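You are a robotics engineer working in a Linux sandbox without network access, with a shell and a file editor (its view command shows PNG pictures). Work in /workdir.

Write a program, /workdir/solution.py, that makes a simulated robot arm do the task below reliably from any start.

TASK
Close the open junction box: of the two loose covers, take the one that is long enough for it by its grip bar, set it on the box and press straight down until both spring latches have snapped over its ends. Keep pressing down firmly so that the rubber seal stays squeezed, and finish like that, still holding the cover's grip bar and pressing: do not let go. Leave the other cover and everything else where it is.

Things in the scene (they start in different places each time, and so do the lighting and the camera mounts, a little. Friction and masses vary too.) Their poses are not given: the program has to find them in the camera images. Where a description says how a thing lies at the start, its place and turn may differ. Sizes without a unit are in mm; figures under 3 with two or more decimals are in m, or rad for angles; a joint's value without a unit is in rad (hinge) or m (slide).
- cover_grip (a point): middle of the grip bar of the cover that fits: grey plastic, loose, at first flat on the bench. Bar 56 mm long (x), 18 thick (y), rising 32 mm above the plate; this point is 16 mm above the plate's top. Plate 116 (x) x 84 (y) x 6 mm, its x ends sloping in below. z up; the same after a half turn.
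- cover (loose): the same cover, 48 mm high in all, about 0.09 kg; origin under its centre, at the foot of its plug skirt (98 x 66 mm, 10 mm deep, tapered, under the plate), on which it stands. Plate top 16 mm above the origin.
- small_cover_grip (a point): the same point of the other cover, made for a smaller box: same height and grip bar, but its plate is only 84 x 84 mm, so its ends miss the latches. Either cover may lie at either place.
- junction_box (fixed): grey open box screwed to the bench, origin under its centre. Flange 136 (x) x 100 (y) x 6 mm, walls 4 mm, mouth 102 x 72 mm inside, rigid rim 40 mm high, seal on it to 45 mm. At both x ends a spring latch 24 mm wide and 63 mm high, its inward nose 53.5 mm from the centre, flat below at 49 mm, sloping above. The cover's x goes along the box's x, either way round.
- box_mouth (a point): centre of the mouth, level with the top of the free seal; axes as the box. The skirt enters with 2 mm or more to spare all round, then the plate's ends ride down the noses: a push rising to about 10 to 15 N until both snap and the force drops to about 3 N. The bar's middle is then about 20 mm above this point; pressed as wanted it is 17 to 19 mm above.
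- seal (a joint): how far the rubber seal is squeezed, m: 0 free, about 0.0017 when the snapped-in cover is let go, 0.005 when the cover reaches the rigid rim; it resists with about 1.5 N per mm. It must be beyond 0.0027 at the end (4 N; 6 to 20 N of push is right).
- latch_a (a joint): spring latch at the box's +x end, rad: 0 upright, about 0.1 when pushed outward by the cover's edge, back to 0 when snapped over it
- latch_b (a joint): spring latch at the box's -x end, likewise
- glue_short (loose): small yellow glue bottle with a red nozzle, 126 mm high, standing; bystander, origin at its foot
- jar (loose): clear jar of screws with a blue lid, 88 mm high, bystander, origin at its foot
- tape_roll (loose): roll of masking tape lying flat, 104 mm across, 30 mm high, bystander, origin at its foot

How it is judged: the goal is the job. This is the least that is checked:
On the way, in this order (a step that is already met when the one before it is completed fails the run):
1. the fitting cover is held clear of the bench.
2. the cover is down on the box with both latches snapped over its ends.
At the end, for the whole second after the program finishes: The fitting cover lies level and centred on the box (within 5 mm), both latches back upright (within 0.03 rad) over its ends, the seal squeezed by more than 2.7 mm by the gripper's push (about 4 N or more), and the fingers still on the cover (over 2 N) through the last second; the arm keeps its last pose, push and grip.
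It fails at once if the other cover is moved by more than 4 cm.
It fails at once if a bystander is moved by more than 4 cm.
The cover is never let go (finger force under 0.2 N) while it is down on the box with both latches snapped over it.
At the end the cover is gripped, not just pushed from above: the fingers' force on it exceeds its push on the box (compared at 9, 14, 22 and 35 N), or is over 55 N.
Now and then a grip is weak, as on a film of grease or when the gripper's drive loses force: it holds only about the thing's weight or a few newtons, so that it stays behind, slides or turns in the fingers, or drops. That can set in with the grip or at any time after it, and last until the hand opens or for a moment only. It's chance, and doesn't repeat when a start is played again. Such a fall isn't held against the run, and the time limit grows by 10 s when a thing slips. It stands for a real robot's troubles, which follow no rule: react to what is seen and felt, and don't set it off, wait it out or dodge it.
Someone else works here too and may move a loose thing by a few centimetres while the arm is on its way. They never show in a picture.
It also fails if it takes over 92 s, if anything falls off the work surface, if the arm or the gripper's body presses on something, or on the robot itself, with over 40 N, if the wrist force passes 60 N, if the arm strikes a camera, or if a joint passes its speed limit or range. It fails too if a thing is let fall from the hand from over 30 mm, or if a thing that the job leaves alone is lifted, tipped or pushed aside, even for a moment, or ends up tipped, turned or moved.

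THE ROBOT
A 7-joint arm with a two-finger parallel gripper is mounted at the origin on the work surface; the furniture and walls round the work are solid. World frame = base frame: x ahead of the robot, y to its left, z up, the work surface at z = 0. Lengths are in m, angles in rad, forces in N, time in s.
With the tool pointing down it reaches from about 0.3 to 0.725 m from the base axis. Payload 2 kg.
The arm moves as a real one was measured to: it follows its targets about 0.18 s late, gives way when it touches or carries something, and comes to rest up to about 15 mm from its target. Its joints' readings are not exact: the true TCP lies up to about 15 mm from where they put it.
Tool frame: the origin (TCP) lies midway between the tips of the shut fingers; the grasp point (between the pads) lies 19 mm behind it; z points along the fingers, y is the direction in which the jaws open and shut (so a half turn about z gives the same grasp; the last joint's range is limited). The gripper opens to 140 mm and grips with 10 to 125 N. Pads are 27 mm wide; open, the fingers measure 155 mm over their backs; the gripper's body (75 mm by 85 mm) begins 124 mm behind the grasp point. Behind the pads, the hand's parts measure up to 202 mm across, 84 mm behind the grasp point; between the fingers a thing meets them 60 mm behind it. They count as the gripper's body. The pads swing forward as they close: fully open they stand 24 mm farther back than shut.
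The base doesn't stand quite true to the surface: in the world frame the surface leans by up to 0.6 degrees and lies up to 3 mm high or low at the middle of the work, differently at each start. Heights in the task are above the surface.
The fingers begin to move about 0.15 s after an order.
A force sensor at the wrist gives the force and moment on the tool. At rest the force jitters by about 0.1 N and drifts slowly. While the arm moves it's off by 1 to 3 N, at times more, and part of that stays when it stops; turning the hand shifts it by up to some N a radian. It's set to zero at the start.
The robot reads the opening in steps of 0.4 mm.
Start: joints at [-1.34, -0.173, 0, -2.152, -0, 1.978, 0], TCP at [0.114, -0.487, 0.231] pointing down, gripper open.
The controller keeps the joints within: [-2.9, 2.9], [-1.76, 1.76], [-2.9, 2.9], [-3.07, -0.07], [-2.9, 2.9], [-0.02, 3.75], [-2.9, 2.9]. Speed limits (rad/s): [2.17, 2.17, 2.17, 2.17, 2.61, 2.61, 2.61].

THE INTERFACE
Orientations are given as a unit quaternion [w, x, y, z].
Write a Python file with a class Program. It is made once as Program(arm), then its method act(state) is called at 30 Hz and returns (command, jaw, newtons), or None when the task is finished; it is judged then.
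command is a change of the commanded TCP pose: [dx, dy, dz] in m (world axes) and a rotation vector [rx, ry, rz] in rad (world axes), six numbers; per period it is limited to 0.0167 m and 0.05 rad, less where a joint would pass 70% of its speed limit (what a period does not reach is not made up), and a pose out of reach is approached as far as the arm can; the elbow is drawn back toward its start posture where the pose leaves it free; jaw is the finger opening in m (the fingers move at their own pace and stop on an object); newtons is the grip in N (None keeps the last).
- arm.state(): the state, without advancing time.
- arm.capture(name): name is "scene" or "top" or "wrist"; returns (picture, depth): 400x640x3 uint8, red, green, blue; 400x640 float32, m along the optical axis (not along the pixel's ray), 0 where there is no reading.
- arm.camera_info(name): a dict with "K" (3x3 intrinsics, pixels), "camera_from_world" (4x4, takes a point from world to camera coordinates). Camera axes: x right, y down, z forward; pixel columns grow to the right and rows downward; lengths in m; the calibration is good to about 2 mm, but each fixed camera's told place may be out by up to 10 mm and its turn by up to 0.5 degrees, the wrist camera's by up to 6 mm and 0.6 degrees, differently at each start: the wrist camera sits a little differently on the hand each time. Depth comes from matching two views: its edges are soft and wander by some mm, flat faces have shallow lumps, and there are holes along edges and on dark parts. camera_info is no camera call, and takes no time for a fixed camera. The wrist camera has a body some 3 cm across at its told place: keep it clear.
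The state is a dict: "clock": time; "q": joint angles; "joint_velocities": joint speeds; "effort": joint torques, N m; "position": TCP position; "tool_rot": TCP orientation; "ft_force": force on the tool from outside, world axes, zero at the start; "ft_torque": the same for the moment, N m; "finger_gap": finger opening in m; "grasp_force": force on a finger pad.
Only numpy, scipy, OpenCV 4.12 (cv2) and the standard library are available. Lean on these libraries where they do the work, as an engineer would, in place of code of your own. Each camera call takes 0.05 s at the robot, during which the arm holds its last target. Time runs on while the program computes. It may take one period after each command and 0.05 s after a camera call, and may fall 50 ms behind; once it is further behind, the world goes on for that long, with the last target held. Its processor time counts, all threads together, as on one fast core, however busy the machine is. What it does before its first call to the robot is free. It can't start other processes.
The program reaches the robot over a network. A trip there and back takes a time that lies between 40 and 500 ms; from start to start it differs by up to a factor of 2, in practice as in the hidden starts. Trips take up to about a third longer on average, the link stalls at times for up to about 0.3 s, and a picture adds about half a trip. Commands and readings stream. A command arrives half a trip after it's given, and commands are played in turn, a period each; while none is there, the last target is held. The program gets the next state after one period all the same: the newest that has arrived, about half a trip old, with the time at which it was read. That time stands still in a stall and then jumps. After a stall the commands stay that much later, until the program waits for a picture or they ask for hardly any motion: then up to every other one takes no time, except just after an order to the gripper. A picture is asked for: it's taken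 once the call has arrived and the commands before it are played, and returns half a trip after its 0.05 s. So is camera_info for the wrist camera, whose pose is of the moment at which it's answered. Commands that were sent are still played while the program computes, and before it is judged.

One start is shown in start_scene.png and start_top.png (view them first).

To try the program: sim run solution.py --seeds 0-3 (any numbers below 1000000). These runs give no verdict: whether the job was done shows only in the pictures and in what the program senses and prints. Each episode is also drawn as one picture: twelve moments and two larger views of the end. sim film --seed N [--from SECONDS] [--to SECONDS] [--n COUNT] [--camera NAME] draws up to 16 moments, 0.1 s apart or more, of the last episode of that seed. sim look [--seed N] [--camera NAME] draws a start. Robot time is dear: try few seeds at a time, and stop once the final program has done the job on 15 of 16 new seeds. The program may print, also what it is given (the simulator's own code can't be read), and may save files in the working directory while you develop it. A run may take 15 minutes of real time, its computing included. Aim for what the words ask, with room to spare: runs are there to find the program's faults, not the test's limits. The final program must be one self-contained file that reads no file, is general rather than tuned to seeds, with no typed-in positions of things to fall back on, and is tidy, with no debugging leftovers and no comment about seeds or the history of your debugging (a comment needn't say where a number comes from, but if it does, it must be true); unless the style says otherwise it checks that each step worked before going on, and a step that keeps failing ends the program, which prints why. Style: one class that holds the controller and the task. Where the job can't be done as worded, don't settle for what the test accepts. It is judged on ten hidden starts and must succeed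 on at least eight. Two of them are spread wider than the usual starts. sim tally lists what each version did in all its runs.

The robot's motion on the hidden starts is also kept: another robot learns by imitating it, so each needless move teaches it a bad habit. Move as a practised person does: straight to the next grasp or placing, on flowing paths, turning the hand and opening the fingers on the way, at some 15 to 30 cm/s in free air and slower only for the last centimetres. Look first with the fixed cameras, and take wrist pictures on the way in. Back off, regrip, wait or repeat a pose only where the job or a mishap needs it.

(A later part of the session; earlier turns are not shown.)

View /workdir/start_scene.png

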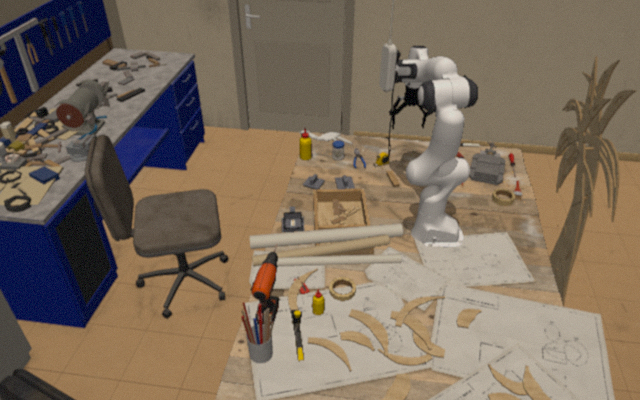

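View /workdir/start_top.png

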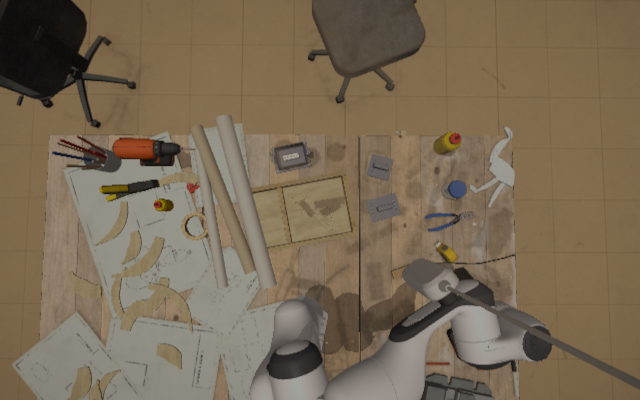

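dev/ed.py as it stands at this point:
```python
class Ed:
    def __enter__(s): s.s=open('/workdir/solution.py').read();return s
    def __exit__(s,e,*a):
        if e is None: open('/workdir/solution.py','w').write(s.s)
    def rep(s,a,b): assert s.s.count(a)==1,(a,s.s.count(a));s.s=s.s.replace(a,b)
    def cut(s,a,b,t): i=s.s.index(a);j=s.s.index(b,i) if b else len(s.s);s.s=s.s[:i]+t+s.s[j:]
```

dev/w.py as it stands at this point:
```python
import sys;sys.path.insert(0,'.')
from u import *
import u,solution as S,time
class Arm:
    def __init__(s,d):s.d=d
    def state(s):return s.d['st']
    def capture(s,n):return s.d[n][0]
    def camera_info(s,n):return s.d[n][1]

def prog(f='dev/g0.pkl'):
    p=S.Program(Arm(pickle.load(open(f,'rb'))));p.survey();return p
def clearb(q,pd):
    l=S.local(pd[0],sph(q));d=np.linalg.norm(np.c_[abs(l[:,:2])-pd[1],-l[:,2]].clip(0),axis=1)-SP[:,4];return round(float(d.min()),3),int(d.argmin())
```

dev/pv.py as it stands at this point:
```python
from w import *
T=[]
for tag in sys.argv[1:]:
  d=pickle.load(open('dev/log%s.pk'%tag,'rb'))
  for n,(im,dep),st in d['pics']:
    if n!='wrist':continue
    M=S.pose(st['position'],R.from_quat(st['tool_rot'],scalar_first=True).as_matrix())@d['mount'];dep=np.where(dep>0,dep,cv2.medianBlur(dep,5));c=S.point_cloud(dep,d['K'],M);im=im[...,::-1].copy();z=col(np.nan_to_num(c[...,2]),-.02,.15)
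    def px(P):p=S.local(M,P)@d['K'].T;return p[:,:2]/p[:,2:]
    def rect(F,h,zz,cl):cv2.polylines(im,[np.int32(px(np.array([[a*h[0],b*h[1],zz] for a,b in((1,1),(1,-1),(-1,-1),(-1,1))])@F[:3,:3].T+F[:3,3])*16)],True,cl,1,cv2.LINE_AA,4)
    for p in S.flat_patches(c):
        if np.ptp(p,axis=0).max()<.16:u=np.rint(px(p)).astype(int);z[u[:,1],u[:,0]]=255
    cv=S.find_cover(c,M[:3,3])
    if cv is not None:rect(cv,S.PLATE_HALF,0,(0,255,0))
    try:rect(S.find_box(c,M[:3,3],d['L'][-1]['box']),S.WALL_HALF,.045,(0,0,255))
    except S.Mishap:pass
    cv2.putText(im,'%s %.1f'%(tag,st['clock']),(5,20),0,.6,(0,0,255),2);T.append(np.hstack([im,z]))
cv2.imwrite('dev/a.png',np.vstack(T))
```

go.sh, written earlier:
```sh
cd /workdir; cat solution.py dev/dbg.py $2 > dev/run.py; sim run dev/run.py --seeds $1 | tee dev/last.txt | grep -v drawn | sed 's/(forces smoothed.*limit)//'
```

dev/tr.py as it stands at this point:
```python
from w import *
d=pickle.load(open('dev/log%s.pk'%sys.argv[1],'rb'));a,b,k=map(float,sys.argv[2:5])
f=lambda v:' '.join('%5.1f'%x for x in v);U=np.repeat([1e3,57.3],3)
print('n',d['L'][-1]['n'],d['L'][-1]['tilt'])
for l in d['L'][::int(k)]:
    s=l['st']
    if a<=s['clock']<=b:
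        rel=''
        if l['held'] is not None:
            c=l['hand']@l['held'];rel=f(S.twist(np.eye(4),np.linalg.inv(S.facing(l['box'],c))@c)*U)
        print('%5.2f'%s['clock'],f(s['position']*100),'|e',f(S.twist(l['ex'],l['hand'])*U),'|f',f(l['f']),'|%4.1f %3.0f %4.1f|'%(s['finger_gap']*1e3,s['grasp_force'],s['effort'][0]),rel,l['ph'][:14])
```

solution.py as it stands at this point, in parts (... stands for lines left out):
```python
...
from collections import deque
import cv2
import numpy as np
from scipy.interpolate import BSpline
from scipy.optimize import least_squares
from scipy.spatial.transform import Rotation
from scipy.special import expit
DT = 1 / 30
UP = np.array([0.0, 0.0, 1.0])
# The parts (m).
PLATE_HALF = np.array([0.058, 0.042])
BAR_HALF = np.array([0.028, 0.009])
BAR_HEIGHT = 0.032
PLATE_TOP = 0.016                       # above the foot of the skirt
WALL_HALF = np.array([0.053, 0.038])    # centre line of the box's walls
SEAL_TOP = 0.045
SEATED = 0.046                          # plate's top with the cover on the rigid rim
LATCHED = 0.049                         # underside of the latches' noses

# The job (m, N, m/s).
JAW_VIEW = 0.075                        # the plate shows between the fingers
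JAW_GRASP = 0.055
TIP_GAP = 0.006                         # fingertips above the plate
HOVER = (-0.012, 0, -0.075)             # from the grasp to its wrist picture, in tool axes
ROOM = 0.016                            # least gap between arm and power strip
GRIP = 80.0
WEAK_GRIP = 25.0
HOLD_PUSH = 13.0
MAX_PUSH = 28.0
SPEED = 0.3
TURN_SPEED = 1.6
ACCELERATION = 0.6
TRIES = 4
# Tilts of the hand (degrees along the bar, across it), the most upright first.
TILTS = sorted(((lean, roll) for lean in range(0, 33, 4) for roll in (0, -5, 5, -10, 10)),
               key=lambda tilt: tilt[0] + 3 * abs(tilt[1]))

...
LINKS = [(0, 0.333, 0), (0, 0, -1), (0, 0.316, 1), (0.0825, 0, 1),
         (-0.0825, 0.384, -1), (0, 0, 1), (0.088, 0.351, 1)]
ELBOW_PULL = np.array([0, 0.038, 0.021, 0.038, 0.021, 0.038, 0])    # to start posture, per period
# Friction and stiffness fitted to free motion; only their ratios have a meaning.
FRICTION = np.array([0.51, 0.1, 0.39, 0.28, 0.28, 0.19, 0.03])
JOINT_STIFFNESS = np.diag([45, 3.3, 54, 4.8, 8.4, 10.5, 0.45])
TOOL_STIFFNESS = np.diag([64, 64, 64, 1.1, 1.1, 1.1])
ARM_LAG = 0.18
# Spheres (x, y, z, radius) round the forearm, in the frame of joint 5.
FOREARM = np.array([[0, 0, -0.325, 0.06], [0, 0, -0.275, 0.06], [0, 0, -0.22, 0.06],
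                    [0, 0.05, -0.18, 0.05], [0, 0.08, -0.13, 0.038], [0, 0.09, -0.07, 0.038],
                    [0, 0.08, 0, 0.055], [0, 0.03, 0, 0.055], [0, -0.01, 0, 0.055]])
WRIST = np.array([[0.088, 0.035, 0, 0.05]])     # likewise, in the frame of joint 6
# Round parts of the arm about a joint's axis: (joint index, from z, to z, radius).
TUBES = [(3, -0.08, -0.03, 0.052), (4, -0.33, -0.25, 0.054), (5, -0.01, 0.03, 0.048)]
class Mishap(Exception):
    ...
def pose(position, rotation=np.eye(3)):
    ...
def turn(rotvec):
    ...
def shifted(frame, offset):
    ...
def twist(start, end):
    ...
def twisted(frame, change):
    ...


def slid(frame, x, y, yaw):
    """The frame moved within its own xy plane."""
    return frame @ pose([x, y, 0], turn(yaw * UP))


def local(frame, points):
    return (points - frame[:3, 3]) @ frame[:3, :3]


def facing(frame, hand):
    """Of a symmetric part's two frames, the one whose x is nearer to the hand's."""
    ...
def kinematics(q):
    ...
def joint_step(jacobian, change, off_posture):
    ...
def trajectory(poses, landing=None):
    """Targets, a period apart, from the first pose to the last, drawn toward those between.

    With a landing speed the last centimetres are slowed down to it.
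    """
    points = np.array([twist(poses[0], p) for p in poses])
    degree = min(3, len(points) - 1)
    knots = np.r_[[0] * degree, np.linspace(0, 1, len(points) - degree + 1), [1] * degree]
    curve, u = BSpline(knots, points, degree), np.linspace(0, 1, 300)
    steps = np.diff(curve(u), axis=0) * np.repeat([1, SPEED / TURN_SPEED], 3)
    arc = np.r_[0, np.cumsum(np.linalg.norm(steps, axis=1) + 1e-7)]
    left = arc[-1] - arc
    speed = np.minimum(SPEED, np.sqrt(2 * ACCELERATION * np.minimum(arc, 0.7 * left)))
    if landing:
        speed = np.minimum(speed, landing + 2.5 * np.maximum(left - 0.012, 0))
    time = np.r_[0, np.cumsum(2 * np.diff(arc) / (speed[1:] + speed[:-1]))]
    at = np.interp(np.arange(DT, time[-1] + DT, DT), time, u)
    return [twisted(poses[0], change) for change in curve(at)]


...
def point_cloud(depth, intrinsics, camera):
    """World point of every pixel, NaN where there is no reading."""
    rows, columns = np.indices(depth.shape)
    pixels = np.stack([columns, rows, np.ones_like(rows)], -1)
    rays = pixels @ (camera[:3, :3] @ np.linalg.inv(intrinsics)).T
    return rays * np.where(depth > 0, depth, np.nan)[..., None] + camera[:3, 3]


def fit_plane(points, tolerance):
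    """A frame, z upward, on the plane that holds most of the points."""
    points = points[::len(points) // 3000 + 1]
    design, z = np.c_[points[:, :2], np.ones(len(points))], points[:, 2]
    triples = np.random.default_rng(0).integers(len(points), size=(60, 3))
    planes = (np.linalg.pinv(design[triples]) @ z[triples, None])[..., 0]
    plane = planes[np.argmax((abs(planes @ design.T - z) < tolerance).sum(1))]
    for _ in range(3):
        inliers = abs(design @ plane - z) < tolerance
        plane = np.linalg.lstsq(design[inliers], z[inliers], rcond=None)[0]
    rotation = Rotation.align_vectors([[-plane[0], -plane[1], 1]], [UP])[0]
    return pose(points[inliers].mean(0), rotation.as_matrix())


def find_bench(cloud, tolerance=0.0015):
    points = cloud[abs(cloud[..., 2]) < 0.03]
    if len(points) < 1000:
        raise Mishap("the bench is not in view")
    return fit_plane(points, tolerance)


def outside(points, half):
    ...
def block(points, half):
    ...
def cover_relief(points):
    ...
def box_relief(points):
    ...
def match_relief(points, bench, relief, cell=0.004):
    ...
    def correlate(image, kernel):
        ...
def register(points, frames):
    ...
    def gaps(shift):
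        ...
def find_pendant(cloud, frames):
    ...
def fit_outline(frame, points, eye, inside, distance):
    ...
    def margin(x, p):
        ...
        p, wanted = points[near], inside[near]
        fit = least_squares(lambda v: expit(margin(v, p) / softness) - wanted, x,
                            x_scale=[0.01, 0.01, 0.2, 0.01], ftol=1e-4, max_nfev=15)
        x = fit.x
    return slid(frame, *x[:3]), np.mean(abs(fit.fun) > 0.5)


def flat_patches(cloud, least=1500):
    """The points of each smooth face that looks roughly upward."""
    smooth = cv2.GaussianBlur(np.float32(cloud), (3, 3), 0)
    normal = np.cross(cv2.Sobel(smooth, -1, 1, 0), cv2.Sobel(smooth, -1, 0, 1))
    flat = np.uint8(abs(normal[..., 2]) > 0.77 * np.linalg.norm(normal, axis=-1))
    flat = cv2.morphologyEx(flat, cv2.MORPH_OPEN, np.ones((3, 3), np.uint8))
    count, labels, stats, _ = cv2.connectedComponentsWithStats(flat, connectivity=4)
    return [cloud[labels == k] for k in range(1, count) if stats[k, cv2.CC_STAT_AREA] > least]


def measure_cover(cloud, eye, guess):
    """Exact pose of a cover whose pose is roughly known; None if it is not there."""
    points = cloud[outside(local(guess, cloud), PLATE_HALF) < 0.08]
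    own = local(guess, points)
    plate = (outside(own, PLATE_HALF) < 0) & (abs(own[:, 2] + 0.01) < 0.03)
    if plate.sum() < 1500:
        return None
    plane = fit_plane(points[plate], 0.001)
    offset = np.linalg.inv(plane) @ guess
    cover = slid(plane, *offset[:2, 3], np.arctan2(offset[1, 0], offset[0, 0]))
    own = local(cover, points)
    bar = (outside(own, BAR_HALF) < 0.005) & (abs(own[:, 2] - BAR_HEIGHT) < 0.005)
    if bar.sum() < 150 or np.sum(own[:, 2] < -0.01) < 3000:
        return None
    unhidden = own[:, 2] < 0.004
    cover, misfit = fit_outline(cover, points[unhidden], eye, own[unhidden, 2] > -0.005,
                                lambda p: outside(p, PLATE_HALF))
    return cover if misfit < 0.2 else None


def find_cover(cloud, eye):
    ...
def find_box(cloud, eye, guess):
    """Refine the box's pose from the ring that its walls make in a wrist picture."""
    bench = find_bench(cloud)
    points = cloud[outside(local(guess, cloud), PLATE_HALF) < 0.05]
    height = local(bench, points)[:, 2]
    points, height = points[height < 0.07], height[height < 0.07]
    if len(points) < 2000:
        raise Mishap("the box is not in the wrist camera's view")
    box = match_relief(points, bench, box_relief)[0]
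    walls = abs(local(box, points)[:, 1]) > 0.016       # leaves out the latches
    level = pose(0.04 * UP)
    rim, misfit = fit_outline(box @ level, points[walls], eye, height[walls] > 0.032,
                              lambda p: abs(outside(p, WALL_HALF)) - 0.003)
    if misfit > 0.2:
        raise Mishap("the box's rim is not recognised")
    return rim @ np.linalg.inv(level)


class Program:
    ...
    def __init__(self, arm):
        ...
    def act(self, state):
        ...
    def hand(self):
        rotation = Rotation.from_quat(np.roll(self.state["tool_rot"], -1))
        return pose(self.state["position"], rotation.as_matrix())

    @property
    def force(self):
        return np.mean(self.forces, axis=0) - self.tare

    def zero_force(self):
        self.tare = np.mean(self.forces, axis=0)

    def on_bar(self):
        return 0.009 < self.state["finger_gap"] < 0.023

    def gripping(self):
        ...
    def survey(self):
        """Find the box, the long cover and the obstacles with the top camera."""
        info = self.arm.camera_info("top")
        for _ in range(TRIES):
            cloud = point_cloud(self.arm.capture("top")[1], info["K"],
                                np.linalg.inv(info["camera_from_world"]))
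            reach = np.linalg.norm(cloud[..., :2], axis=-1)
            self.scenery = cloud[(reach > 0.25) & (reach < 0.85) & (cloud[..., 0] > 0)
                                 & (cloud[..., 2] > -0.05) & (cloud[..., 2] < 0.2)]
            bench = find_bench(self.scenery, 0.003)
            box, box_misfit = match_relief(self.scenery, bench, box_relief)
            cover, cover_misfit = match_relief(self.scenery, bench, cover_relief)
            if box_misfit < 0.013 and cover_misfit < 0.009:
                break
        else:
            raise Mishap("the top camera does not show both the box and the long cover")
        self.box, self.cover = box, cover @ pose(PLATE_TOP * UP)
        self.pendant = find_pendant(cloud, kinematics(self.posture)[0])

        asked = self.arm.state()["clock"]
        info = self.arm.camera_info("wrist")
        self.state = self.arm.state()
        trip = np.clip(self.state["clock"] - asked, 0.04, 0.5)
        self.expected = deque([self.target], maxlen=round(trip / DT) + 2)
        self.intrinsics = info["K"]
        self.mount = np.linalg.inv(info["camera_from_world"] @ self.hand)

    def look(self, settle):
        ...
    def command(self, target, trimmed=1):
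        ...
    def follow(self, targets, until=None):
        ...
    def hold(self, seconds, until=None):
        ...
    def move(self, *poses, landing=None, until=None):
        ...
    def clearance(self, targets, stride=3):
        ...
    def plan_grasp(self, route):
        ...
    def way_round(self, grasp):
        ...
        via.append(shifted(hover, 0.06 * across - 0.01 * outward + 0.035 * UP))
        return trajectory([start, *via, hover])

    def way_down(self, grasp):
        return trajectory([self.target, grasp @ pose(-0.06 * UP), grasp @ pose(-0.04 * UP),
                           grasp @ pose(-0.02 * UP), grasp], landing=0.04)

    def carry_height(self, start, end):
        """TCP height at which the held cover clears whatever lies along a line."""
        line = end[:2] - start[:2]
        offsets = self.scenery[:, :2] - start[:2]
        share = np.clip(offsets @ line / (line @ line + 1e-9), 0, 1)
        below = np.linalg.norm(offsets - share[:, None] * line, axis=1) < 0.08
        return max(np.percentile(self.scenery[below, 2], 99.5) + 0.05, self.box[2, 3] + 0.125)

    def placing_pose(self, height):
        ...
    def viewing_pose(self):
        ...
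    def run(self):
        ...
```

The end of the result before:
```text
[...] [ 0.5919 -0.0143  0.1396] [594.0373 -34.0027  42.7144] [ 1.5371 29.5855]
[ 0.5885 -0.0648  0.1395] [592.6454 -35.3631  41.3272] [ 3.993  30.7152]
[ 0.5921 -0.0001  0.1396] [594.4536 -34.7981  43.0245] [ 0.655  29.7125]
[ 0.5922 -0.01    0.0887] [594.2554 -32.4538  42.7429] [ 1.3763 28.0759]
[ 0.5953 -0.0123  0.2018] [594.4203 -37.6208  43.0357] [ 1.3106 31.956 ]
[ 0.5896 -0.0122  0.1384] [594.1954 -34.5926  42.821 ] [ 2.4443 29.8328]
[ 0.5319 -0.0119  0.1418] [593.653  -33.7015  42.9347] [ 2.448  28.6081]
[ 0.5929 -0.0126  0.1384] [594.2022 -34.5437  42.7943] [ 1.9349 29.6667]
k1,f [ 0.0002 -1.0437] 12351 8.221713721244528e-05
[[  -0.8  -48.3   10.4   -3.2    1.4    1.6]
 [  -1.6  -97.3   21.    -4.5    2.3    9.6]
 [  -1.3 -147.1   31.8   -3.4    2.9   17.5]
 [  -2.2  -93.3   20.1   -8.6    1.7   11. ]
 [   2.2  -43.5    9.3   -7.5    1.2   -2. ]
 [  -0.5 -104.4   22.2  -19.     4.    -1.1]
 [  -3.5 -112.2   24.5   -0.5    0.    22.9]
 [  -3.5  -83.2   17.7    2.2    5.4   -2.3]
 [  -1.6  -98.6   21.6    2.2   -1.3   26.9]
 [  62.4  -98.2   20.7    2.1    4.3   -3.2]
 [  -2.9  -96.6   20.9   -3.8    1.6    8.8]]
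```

```bash
cd /workdir/dev; python3 - <<'E'
from ed import *
with Ed() as e:
    e.cut("    steps = np.diff(curve(u)","    time = np.r_",'''    scale = np.repeat([1, SPEED / TURN_SPEED], 3)
    arc = np.r_[0, np.cumsum(np.linalg.norm(np.diff(curve(u), axis=0) * scale, axis=1) + 1e-7)]
    tangent = curve(u, 1) * scale
    tangent /= np.linalg.norm(tangent, axis=1, keepdims=True) + 1e-9
    bend = np.linalg.norm(np.gradient(tangent[:, :3], arc, axis=0), axis=1)
    limit = np.sqrt(ACCELERATION / (bend + 1e-9)).clip(0.02, SPEED)
    if landing:
        limit = np.minimum(limit, landing + 2.5 * np.maximum(arc[-1] - arc - 0.008, 0))
    limit[[0, -1]] = 0
    speed = np.sqrt(np.min(limit ** 2 + 1.5 * ACCELERATION * abs(arc - arc[:, None]), axis=1))
''')
    e.rep('''def fit_plane(points, tolerance):
    """A frame, z upward, on the plane that holds most of the points."""''','''def fit_plane(points, tolerance, penalty_below=0):
    """A frame, z upward, on the plane that holds most of the points."""''')
    e.rep("    plane = planes[np.argmax((abs(planes @ design.T - z) < tolerance).sum(1))]\n",'''    height = z - planes @ design.T
    support = (abs(height) < tolerance).sum(1) - penalty_below * (height < -2 * tolerance).sum(1)
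    plane = planes[np.argmax(support)]
''')
    e.rep("size=(60, 3)","size=(150, 3)")
    e.rep("    return fit_plane(points, tolerance)\n","    return fit_plane(points, tolerance, penalty_below=3)\n")
    e.cut("def flat_patches","def measure_cover",'''def flat_patches(cloud):
    """The points of each smooth face that looks upward: level ones first, then slanting ones."""
    smooth = cv2.GaussianBlur(np.float32(cloud), (3, 3), 0)
    normal = np.cross(cv2.Sobel(smooth, -1, 1, 0), cv2.Sobel(smooth, -1, 0, 1))
    slope = np.degrees(np.arctan2(np.hypot(normal[..., 0], normal[..., 1]), abs(normal[..., 2])))
    for steepest in (20, 33, 46):
        flat = cv2.morphologyEx(np.uint8(slope < steepest), cv2.MORPH_OPEN, np.ones((3, 3)))
        count, labels, stats, _ = cv2.connectedComponentsWithStats(flat, connectivity=4)
        for k in range(1, count):
            if 1200 < stats[k, cv2.CC_STAT_AREA] < 30000:
                yield cloud[labels == k]


''')
    e.rep("level = pose(0.04 * UP)","level = pose((0.032 + SEAL_TOP) / 2 * UP)")
    e.rep("SEATED = 0.046                          # plate's top with the cover on the rigid rim\nLATCHED = 0.049                         # underside of the latches' noses\n","""
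# Heights of the plate's top over the bench (m).
VIEWING = 0.1                           # for the wrist picture of the box
LANDING = 0.069                         # just above the latches
LATCHED = 0.049                         # under the latches' noses
""")
    e.rep("HOLD_PUSH = 13.0","HOLD_PUSH = 12.0")
    e.rep("self.box, self.cover = box, cover @ pose(PLATE_TOP * UP)","""# The bench's nominal height is nearer the truth than this camera's measure of it.
        self.box = level(box, 0)
        self.cover = level(cover, PLATE_TOP)""")
    e.rep("def local(",'''def level(frame, height):
    """The frame laid flat at a height."""
    return slid(pose(height * UP), *frame[:2, 3], np.arctan2(frame[1, 0], frame[0, 0]))


def local(''')
    e.rep("""    offset = np.linalg.inv(plane) @ guess
    cover = slid(plane, *offset[:2, 3], np.arctan2(offset[1, 0], offset[0, 0]))
""","    cover = plane @ level(np.linalg.inv(plane) @ guess, 0)\n")
    e.rep("level = pose((0.032","lift = pose((0.032");e.rep("box @ level,","box @ lift,");e.rep("inv(level)","inv(lift)")
    e.cut("    def carry_height","",'''    def way_back(self, grasp):
        """To the hover over a grasp from somewhere else on the work's side of the strip."""
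        start, hover = self.target, grasp @ pose(HOVER)
        height = max(self.obstacle_height(start, hover) + 0.04, hover[2, 3])
        rise = max(height - start[2, 3], 0.005)
        return trajectory([start, shifted(start, 0.7 * rise * UP), shifted(start, rise * UP),
                           shifted(hover, (height + 0.005 - hover[2, 3]) * UP), hover])

    def way_to_box(self):
        """Up from where the cover is, over the clutter and down to the viewing pose."""
        start, view = self.target, self.viewing_pose()
        way = twist(start, view)
        rise = max(self.obstacle_height(start, view) + 0.06, view[2, 3] + 0.005) - start[2, 3]
        via = [shifted(twisted(start, way * [ahead, ahead, 0, turned, turned, turned]),
                       risen * rise * UP)
               for ahead, risen, turned in ((0, 0.65, 0), (0.1, 1.05, 0.15), (0.75, 1, 0.95))]
        return trajectory([start, *via, view])

    def obstacle_height(self, start, end, width=0.07):
        """Height of what lies on the bench along the line between two poses."""
        line = (end - start)[:2, 3]
        offsets = self.scenery[:, :2] - start[:2, 3]
        share = np.clip(offsets @ line / (line @ line + 1e-9), 0, 1)
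        below = np.linalg.norm(offsets - share[:, None] * line, axis=1) < width
        return np.percentile(np.r_[0, self.scenery[below, 2]], 99.5)

    def placing_pose(self, height):
        """Hand pose that centres the held cover on the box with its top at a height."""
        return facing(self.box, self.home) @ pose(height * UP) @ np.linalg.inv(self.held)

    def viewing_pose(self):
        """Just short of the box, so that the camera sees its end 4 cm past the cover's."""
        box, hand = facing(self.box, self.home), self.placing_pose(VIEWING)
        eye = local(box, (hand @ self.mount)[:3, 3])
        parallax = (-PLATE_HALF[0] - eye[0]) * (VIEWING - SEAL_TOP) / (eye[2] - VIEWING)
        return shifted(hand, max(0.042 - parallax, 0) * box[:3, 0])

    # ---------------------------------------------------------------- task

    def run(self):
        try:
            self.survey()
            yield from self.follow(self.plan_grasp(self.way_round))
            for attempt in range(TRIES):
                try:
                    if not self.on_bar():
                        if attempt:
                            self.jaw = JAW_VIEW
                            yield from self.follow(self.plan_grasp(self.way_back))
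                        yield from self.pick()
                    if (yield from self.carry()):
                        yield from self.aim()
                        yield from self.set_down()
                    yield from self.press()
                    print("The box is closed; holding the cover and pressing with "
                          f"{self.force[2]:.0f} N.")
                    return
                except Mishap as mishap:
                    print(f"Try {attempt + 1}: {mishap}.")
                    if attempt == TRIES - 1:
                        raise
        except Mishap as mishap:
            print(f"Giving up: {mishap}.")

    def pick(self):
        """From the hover: locate the cover, go down and grip its bar."""
        cover = find_cover(*(yield from self.look(0.25)))
        if cover is None:
            self.jaw = JAW_WIDE
            yield from self.move(self.target @ pose([-0.05, 0, -0.04]))
            cover = find_cover(*(yield from self.look(0.3)))
            if cover is None:
                raise Mishap("the cover is not seen lying with its bar up")
            self.cover, self.jaw = cover, JAW_VIEW
            yield from self.follow(self.plan_grasp(self.way_back))
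            closer = find_cover(*(yield from self.look(0.25)))
            cover = cover if closer is None else closer
        self.cover, self.jaw = cover, JAW_GRASP
        self.zero_force()
        if (yield from self.follow(self.plan_grasp(self.way_down), self.bumped)):
            self.room += 0.005
            raise Mishap("the arm met something on its way down to the bar")
        yield from self.grip()
        self.held = np.linalg.inv(self.hand) @ facing(self.cover, self.hand)

    def grip(self):
        """Close on the bar; take a fresh hold if the grip feels weak."""
        for _ in range(TRIES):
            if self.on_bar():
                self.jaw = JAW_GRASP
                yield from self.hold(2.0, lambda: self.state["finger_gap"] > 0.8 * JAW_GRASP)
            self.jaw = 0.0
            yield from self.hold(2.5, lambda: self.state["finger_gap"] < BAR_GAP[1])
            if (yield from self.hold(0.5, self.gripping)):
                return
            if not self.on_bar():
                raise Mishap("the fingers missed the bar")
        raise Mishap("the grip stays weak")

    def check_hold(self):
        """Keep track of where the cover would fall, and notice when it has."""
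        if not self.on_bar():
            self.tilt = TILTS[0]
            ground = self.obstacle_height(self.cover, self.cover, 0.04)
            self.cover = level(self.cover, max(ground, PLATE_TOP))
            raise Mishap("the cover slipped out of the fingers")
        self.cover = self.hand @ self.held

    def carry(self):
        """Bring the cover to the viewing pose; False if a latch already holds it down."""
        def caught():
            self.check_hold()
            return self.force[2] < -8 and np.linalg.norm(self.offset[:2]) < 0.015

        return not (yield from self.follow(self.way_to_box(), caught))

    def aim(self):
        """Measure the held cover and the box in one picture, so that camera errors cancel."""
        cloud, eye = yield from self.look(0.35)
        self.check_hold()
        cover = measure_cover(cloud, eye, self.cover)
        if cover is None:
            raise Mishap("the cover is not recognised in the hand")
        self.held = np.linalg.inv(self.hand) @ cover
        self.box = find_box(cloud, eye, self.box)
        # A bench that seems to slope shows that the hand's tilt is misread, and with it
        # the direction of the remaining move.
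        move = twist(self.hand, self.placing_pose(LANDING))[:3]
        upright = Rotation.align_vectors([UP], [self.box[:3, 2]])[0]
        self.box = shifted(self.box, upright.apply(move) - move)

    def set_down(self):
        """Lower the cover between the latches, and make sure of the grip before the push."""
        def centred():
            self.check_hold()
            return np.linalg.norm(self.offset[:2]) < 0.0015

        heights = np.linspace(VIEWING, LANDING, 4)[1:]
        yield from self.move(*map(self.placing_pose, heights), landing=0.025, until=self.check_hold)
        yield from self.hold(1.5, centred)
        self.zero_force()
        if not self.gripping():
            yield from self.push(lambda t: 8.0, 3.0, lambda: self.force[2] > 2)
            yield from self.grip()

    def push(self, wanted, seconds, until):
        """Press down with the force wanted(t), giving way sideways to the box's guides."""
        for t in np.arange(0, seconds, DT):
            self.check_hold()
            if until():
                return
            touching = self.force[2] > 3
            unfelt = STIFFNESS * twist(self.target, self.expected[0])[:3]   # still under way
            excess = self.force + unfelt - wanted(t) * UP
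            velocity = excess / STIFFNESS * [touching, touching, 3]
            target = shifted(self.target, velocity.clip(-PUSH_SPEED, PUSH_SPEED) * DT)
            yield self.command(target, (not touching, not touching, 0, 1, 1, 1))

    def press(self):
        """Push until the latches snap, ease to the holding force and check with the camera."""
        def steady():
            coming = twist(self.target, self.expected[0])[2] * STIFFNESS
            return abs(self.force[2] - HOLD_PUSH) < 1.2 and abs(coming) < 1.2

        for _ in range(TRIES):
            yield from self.push(lambda t: min(10 + 4 * t, MAX_PUSH), 6.0,
                                 lambda: self.offset[2] < LATCHED + 0.001)
            yield from self.push(lambda t: HOLD_PUSH, 3.0, steady)
            cloud, eye = yield from self.look(0)
            felt = self.offset[2]
            cover = measure_cover(cloud, eye, self.hand @ self.held)
            if cover is None:
                continue
            ends = cover[:3, 3] + np.outer([-1, 1], PLATE_HALF[0] * cover[:3, 0])
            seen = local(find_bench(cloud), ends)[:, 2]
            self.forces.extend([self.state["ft_force"]] * self.forces.maxlen)
            if seen.max() < LATCHED and self.force[2] > 0.7 * HOLD_PUSH:
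                if not self.gripping():
                    print("The grip has weakened, but the latched cover must not be let go.")
                return
            if seen.max() > LATCHED and felt > LATCHED + 0.001:
                break
            # The bar slid in the fingers: push on from where the cover really is.
            self.held = np.linalg.inv(self.hand) @ cover
            self.box = shifted(self.box, (self.offset[2] - seen.max() - 0.001) * UP)
        yield from self.push(lambda t: 0.0, 3.0, lambda: self.force[2] < 4)
        raise Mishap("the cover does not go under both latches")
''')
    e.rep("JAW_GRASP = 0.055\n","JAW_GRASP = 0.055\nJAW_WIDE = 0.14\nBAR_GAP = (0.009, 0.023)                # opening read with the bar between the pads\n")
    e.rep("MAX_PUSH = 28.0\n","MAX_PUSH = 28.0\nPUSH_SPEED = 0.025\n")
    e.rep("ARM_LAG = 0.18\n","STIFFNESS = 600.0                       # N/m at the TCP in contact\nARM_LAG = 0.18\n")
    e.rep("TRIES = 4","TRIES = 5")
    e.rep("    def zero_force",'''    @property
    def offset(self):
        """Where the held cover is in the box's frame."""
        return local(self.box, (self.hand @ self.held)[:3, 3])

    def bumped(self):
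        """Contact at the hand, or on the arm, which shows in the base joint's torque."""
        return np.linalg.norm(self.force) > 8 or abs(self.state["effort"][0]) > 7

    def zero_force''')
E
cat > sm.py <<'E'
from w import *
import re
txt=open('dev/last.txt').read();T=[]
for seed,tag in re.findall(r'seed (\d+): .*?TAG (\d+)',txt,re.S):
    d=pickle.load(open('dev/log%s.pk'%tag,'rb'));L=d['L'];l=L[-1]
    def rel(l):c=l['hand']@l['held'];return (S.twist(np.eye(4),np.linalg.inv(S.facing(l['box'],c))@c)*np.repeat([1e3,57.3],3)).round(1)
    P=[x for x in L if x['ph'].startswith('press')];c=min(clearb(x['st']['q'],d['pend']) for x in L[30::2]);pk=[x for x in L if x['ph'].startswith('pick')]
    print(seed,tag,'n',l['n'],l['tilt'],pk[-1]['cover'][:2,3].round(2) if pk else '','room',c,'tq %.1f'%max(abs(x['st']['effort'][0]) for x in L if not x['ph'].startswith('press')),*(('land',rel(P[0])[:2],'end',rel(l),'tip %.1f'%(l['held'][2,3]*1e3),'f',l['f'].round(1),'g %.0f'%l['st']['grasp_force']) if P else ()))
    im=d['pics'][-1][1][0][90:360,200:440,::-1];im=cv2.resize(np.uint8(255*(im/255)**.7),(320,360),interpolation=2);cv2.putText(im,seed,(5,20),0,.7,(0,0,255),2);T.append(im)
T+=[T[0]*0]*(-len(T)%4);cv2.imwrite('dev/a.png',np.vstack([np.hstack(T[i:i+4]) for i in range(0,len(T),4)]))
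E
cd ..; sh dev/go.sh 0-5; python3 dev/sm.py
```

View /workdir/dev/a.png

```text
seed 0: ran (15.66 s, 0.62 s of it while the program computed)
  peaks : {'wrist_N': 20.26, 'joint_speed': 0.51}
  printed:
    TAG 22287
    The box is closed; holding the cover and pressing with 11 N.
seed 1: ran (16.37 s, 0.6 s of it while the program computed)
  peaks : {'wrist_N': 18.03, 'joint_speed': 0.51}
  printed:
    TAG 68549
    The box is closed; holding the cover and pressing with 13 N.
seed 2: ran (16.53 s, 0.73 s of it while the program computed)
  peaks : {'wrist_N': 10.53, 'joint_speed': 0.69}; upsets: ['cover was moved 19 mm at 4.5 s']
  printed:
    TAG 01181
    The box is closed; holding the cover and pressing with 11 N.
seed 3: ran (16.85 s, 0.61 s of it while the program computed)
  peaks : {'wrist_N': 21.52, 'joint_speed': 0.56}; upsets: ['cover was moved 25 mm at 3.9 s']
  printed:
    TAG 34362
    The box is closed; holding the cover and pressing with 10 N.
seed 4: ran (17.46 s, 0.65 s of it while the program computed)
  peaks : {'wrist_N': 16.86, 'joint_speed': 0.61}
  printed:
    TAG 66118
    The box is closed; holding the cover and pressing with 12 N.
seed 5: ran (17.18 s, 0.56 s of it while the program computed)
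  peaks : {'wrist_N': 25.53, 'joint_speed': 0.53}
  printed:
    TAG 80981
    The box is closed; holding the cover and pressing with 11 N.
6 run
0 22287 n 6 (0, 0) [ 0.57 -0.26] room (0.028, 11) tq 2.2 land [-1.1  0.9] end [-2.8  1.7 46.7  0.1  0.  -0. ] tip 9.4 f [-0.5  0.3 11. ] g 82
1 68549 n 7 (4, 0) [ 0.6  -0.33] room (0.02, 5) tq 2.5 land [1.4 3.9] end [-2.8  3.  46.   0.6  0.   0.1] tip 11.2 f [-0.7  1.  13.2] g 82
2 01181 n 7 (24, 0) [ 0.49 -0.39] room (0.018, 6) tq 2.1 land [0.5 1.3] end [-2.1 -0.6 45.8  0.4 -0.1  0.4] tip 14.8 f [-0.3  2.4 11.1] g 80
3 34362 n 9 (4, 0) [ 0.56 -0.29] room (0.023, 5) tq 2.2 land [-0.9 -1. ] end [-2.7  2.6 46.3  0.2 -0.1 -0.1] tip 9.6 f [ 0.3  0.4 10.5] g 81
4 66118 n 11 (12, 0) [ 0.52 -0.31] room (0.027, 11) tq 2.3 land [-0.3 -1.3] end [-2.3  1.4 45.7 -0.   0.2 -0. ] tip 12.3 f [-1.1  0.1 12.2] g 82
5 80981 n 9 (8, 0) [ 0.37 -0.32] room (0.024, 7) tq 2.2 land [-1.  -0.8] end [-3.1  0.2 46.   0.2  0.1  0.1] tip 9.3 f [ 1.   0.5 10.8] g 81
```

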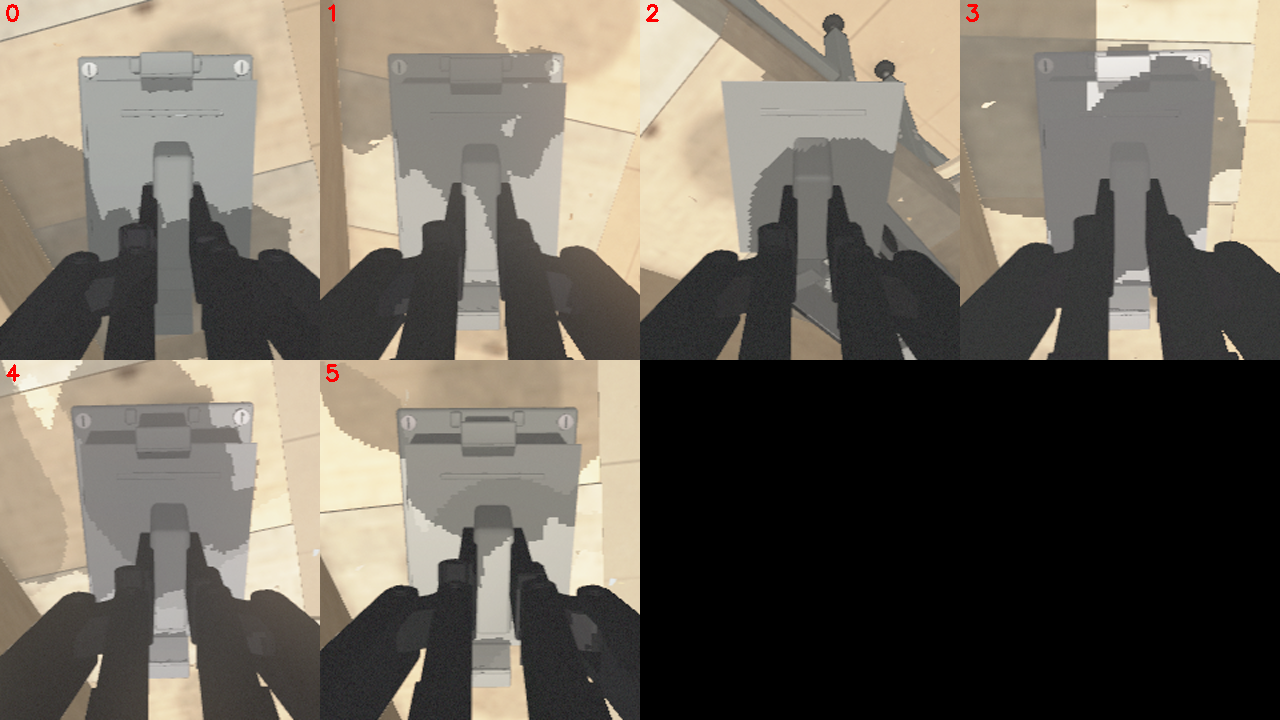

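```bash
cd /workdir; python3 dev/pv.py 01181; grep "seed 2 drawn" dev/last.txt; python3 dev/tr.py 01181 8 99 8; cp $(grep "seed 2 drawn" dev/last.txt | awk '{print $NF}') dev/b.png
```

View /workdir/dev/a.png

View /workdir/dev/b.png

```text
seed 2 drawn, picture: /workdir/pics/film_30_2.png
n 7 (24, 0)
 8.17  48.4 -38.6   7.0 |e  -2.1  -4.7 -15.5  -0.0  -0.2  -1.0 |f   0.4  -0.3  -0.3 |13.8  79  1.5| 358.4 -68.0  55.1   1.6  -1.1 -33.2 carry/follow
 8.43  50.1 -35.9  11.6 |e   0.9 -13.2   0.8  -0.4  -0.6  -1.7 |f   0.2  -0.9   0.5 |13.8  79  1.8| 329.0 -56.3 101.4   1.9  -1.1 -29.2 carry/follow
 8.70  53.2 -29.1  12.7 |e   8.0  -5.3  -1.3  -0.3  -0.6  -1.4 |f   1.5  -0.2  -0.3 |13.8  79 -0.6| 255.9 -38.2 112.9   1.6  -0.7 -21.2 carry/follow
 8.97  55.6 -21.5  12.5 |e   5.1   2.5  -6.3  -0.2  -0.2  -1.0 |f   0.4   0.8  -0.2 |13.8  80 -0.6| 176.4 -28.4 111.0   0.8  -0.5 -13.0 carry/follow
 9.23  57.7 -14.5  12.4 |e  -0.8   3.0  -3.6  -0.1  -0.4  -0.5 |f   1.3   0.4  -0.9 |13.8  80 -0.7| 103.7 -20.0 110.0   0.7  -0.2  -5.9 carry/follow
 9.50  59.5  -9.0  11.8 |e  -4.5   4.1  -3.1  -0.2   0.3   0.5 |f   1.0   1.3   0.3 |13.8  80 -0.9|  46.5 -12.9 103.6  -0.2  -0.3  -1.2 carry/follow
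 9.76  61.0  -6.3  11.0 |e  -0.5   3.4  -5.7  -0.2   0.4   0.6 |f   0.9   1.2  -0.4 |13.8  80 -1.2|  17.3  -3.0  96.0  -0.4  -0.3   0.2 aim/look
10.41  61.4  -6.0  11.0 |e   0.5  -2.5  -4.8   0.1   0.2  -0.7 |f   0.5   0.6  -0.4 |13.8  79  0.3| 107.5  39.3  86.9  -2.2   0.2  39.3 set_down/follo
10.68  61.4  -6.0  11.0 |e  -0.3  -4.1  -4.3   0.1   0.2  -0.1 |f   0.7   0.5  -0.6 |13.8  79  0.9| 107.0  39.3  87.4  -2.2   0.3  39.1 set_down/follo
10.95  61.7  -4.9  11.4 |e  -5.7  -7.7   0.5   0.5   0.3   1.6 |f  -0.1  -0.4   0.1 |13.8  79  1.3|  98.1  33.1  91.8  -2.3   0.5  35.1 set_down/follo
11.22  62.8  -1.9  11.7 |e -10.4  -7.1   4.6   0.8   0.2   2.2 |f  -0.3   0.7   0.3 |13.8  79  0.2|  69.9  18.7  94.3  -1.8   0.7  23.9 set_down/follo
11.48  64.5   1.0  11.1 |e  -8.1  -3.6   2.7   0.7   0.3   1.2 |f   0.9   0.5   0.0 |13.8  80 -0.1|  38.1   7.9  89.3  -1.3   0.5  12.5 set_down/follo
11.75  65.7   2.6  10.5 |e  -4.8  -3.2  -0.1   0.3   0.3   0.5 |f   0.9   0.6  -0.1 |13.8  80  0.2|  19.0   3.9  82.8  -0.7   0.0   5.6 set_down/follo
12.02  66.4   3.3  10.2 |e  -2.4  -3.8   1.0  -0.1   0.3   0.3 |f   0.4   0.4   1.3 |13.8  80  0.5|   9.1   3.0  79.7  -0.2  -0.3   2.1 set_down/follo
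12.28  67.0   3.9   9.7 |e   1.3  -1.6   1.1  -0.1  -0.1   0.2 |f   0.9   0.4   0.2 |13.8  80  0.4|   1.2   2.6  74.6   0.1  -0.0   0.6 set_down/follo
12.55  66.9   4.1   9.1 |e   0.1  -0.5  -0.8  -0.3   0.1   0.3 |f  -0.1  -0.3  -0.5 |13.8  80  0.3|   0.5   0.5  69.1   0.1  -0.2   0.4 press/push
12.82  67.1   4.2   9.1 |e   1.5   0.7   1.9  -0.1  -0.2   0.4 |f  -0.3  -0.0   0.2 |13.8  80  0.4|  -1.6   0.5  68.7   0.2   0.0   0.4 press/push
13.08  67.2   4.3   8.5 |e   2.2   1.0   2.4   0.0  -0.3   0.4 |f  -0.1   0.0  -0.1 |13.8  80  0.4|  -2.4   0.5  63.2   0.1   0.2   0.4 press/push
13.35  67.1   4.2   7.9 |e   1.6   0.6   2.3   0.2  -0.2   0.4 |f  -0.1   0.4   0.0 |13.8  80  0.4|  -1.7   0.2  56.6  -0.0   0.2   0.4 press/push
13.62  67.1   4.2   7.3 |e   1.4   0.7   3.2   0.2  -0.2   0.4 |f   0.1   0.5   0.9 |13.8  80  0.2|  -1.5  -0.2  50.9  -0.1   0.3   0.4 press/push
13.88  67.1   4.2   7.1 |e   1.4   0.9   7.9   0.0  -0.2   0.4 |f   0.7   1.0   3.5 |13.8  80 -0.2|  -1.7  -0.3  48.9   0.1   0.2   0.4 press/push
14.15  67.1   4.3   6.9 |e   1.3   1.0  12.0  -0.2  -0.3   0.4 |f   0.8   1.7   5.8 |13.8  80 -0.6|  -1.7  -0.5  47.0   0.3   0.1   0.4 press/push
14.42  67.1   4.3   6.8 |e   1.1   0.7  15.9  -0.2  -0.3   0.5 |f   0.9   2.0   7.5 |13.8  80 -0.6|  -1.8  -0.6  46.4   0.4   0.1   0.5 press/push
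14.68  67.1   4.3   6.8 |e   0.8   0.3  19.0  -0.3  -0.3   0.5 |f   1.3   2.2   9.5 |13.8  80 -0.8|  -1.8  -0.8  46.1   0.4   0.0   0.5 press/push
```

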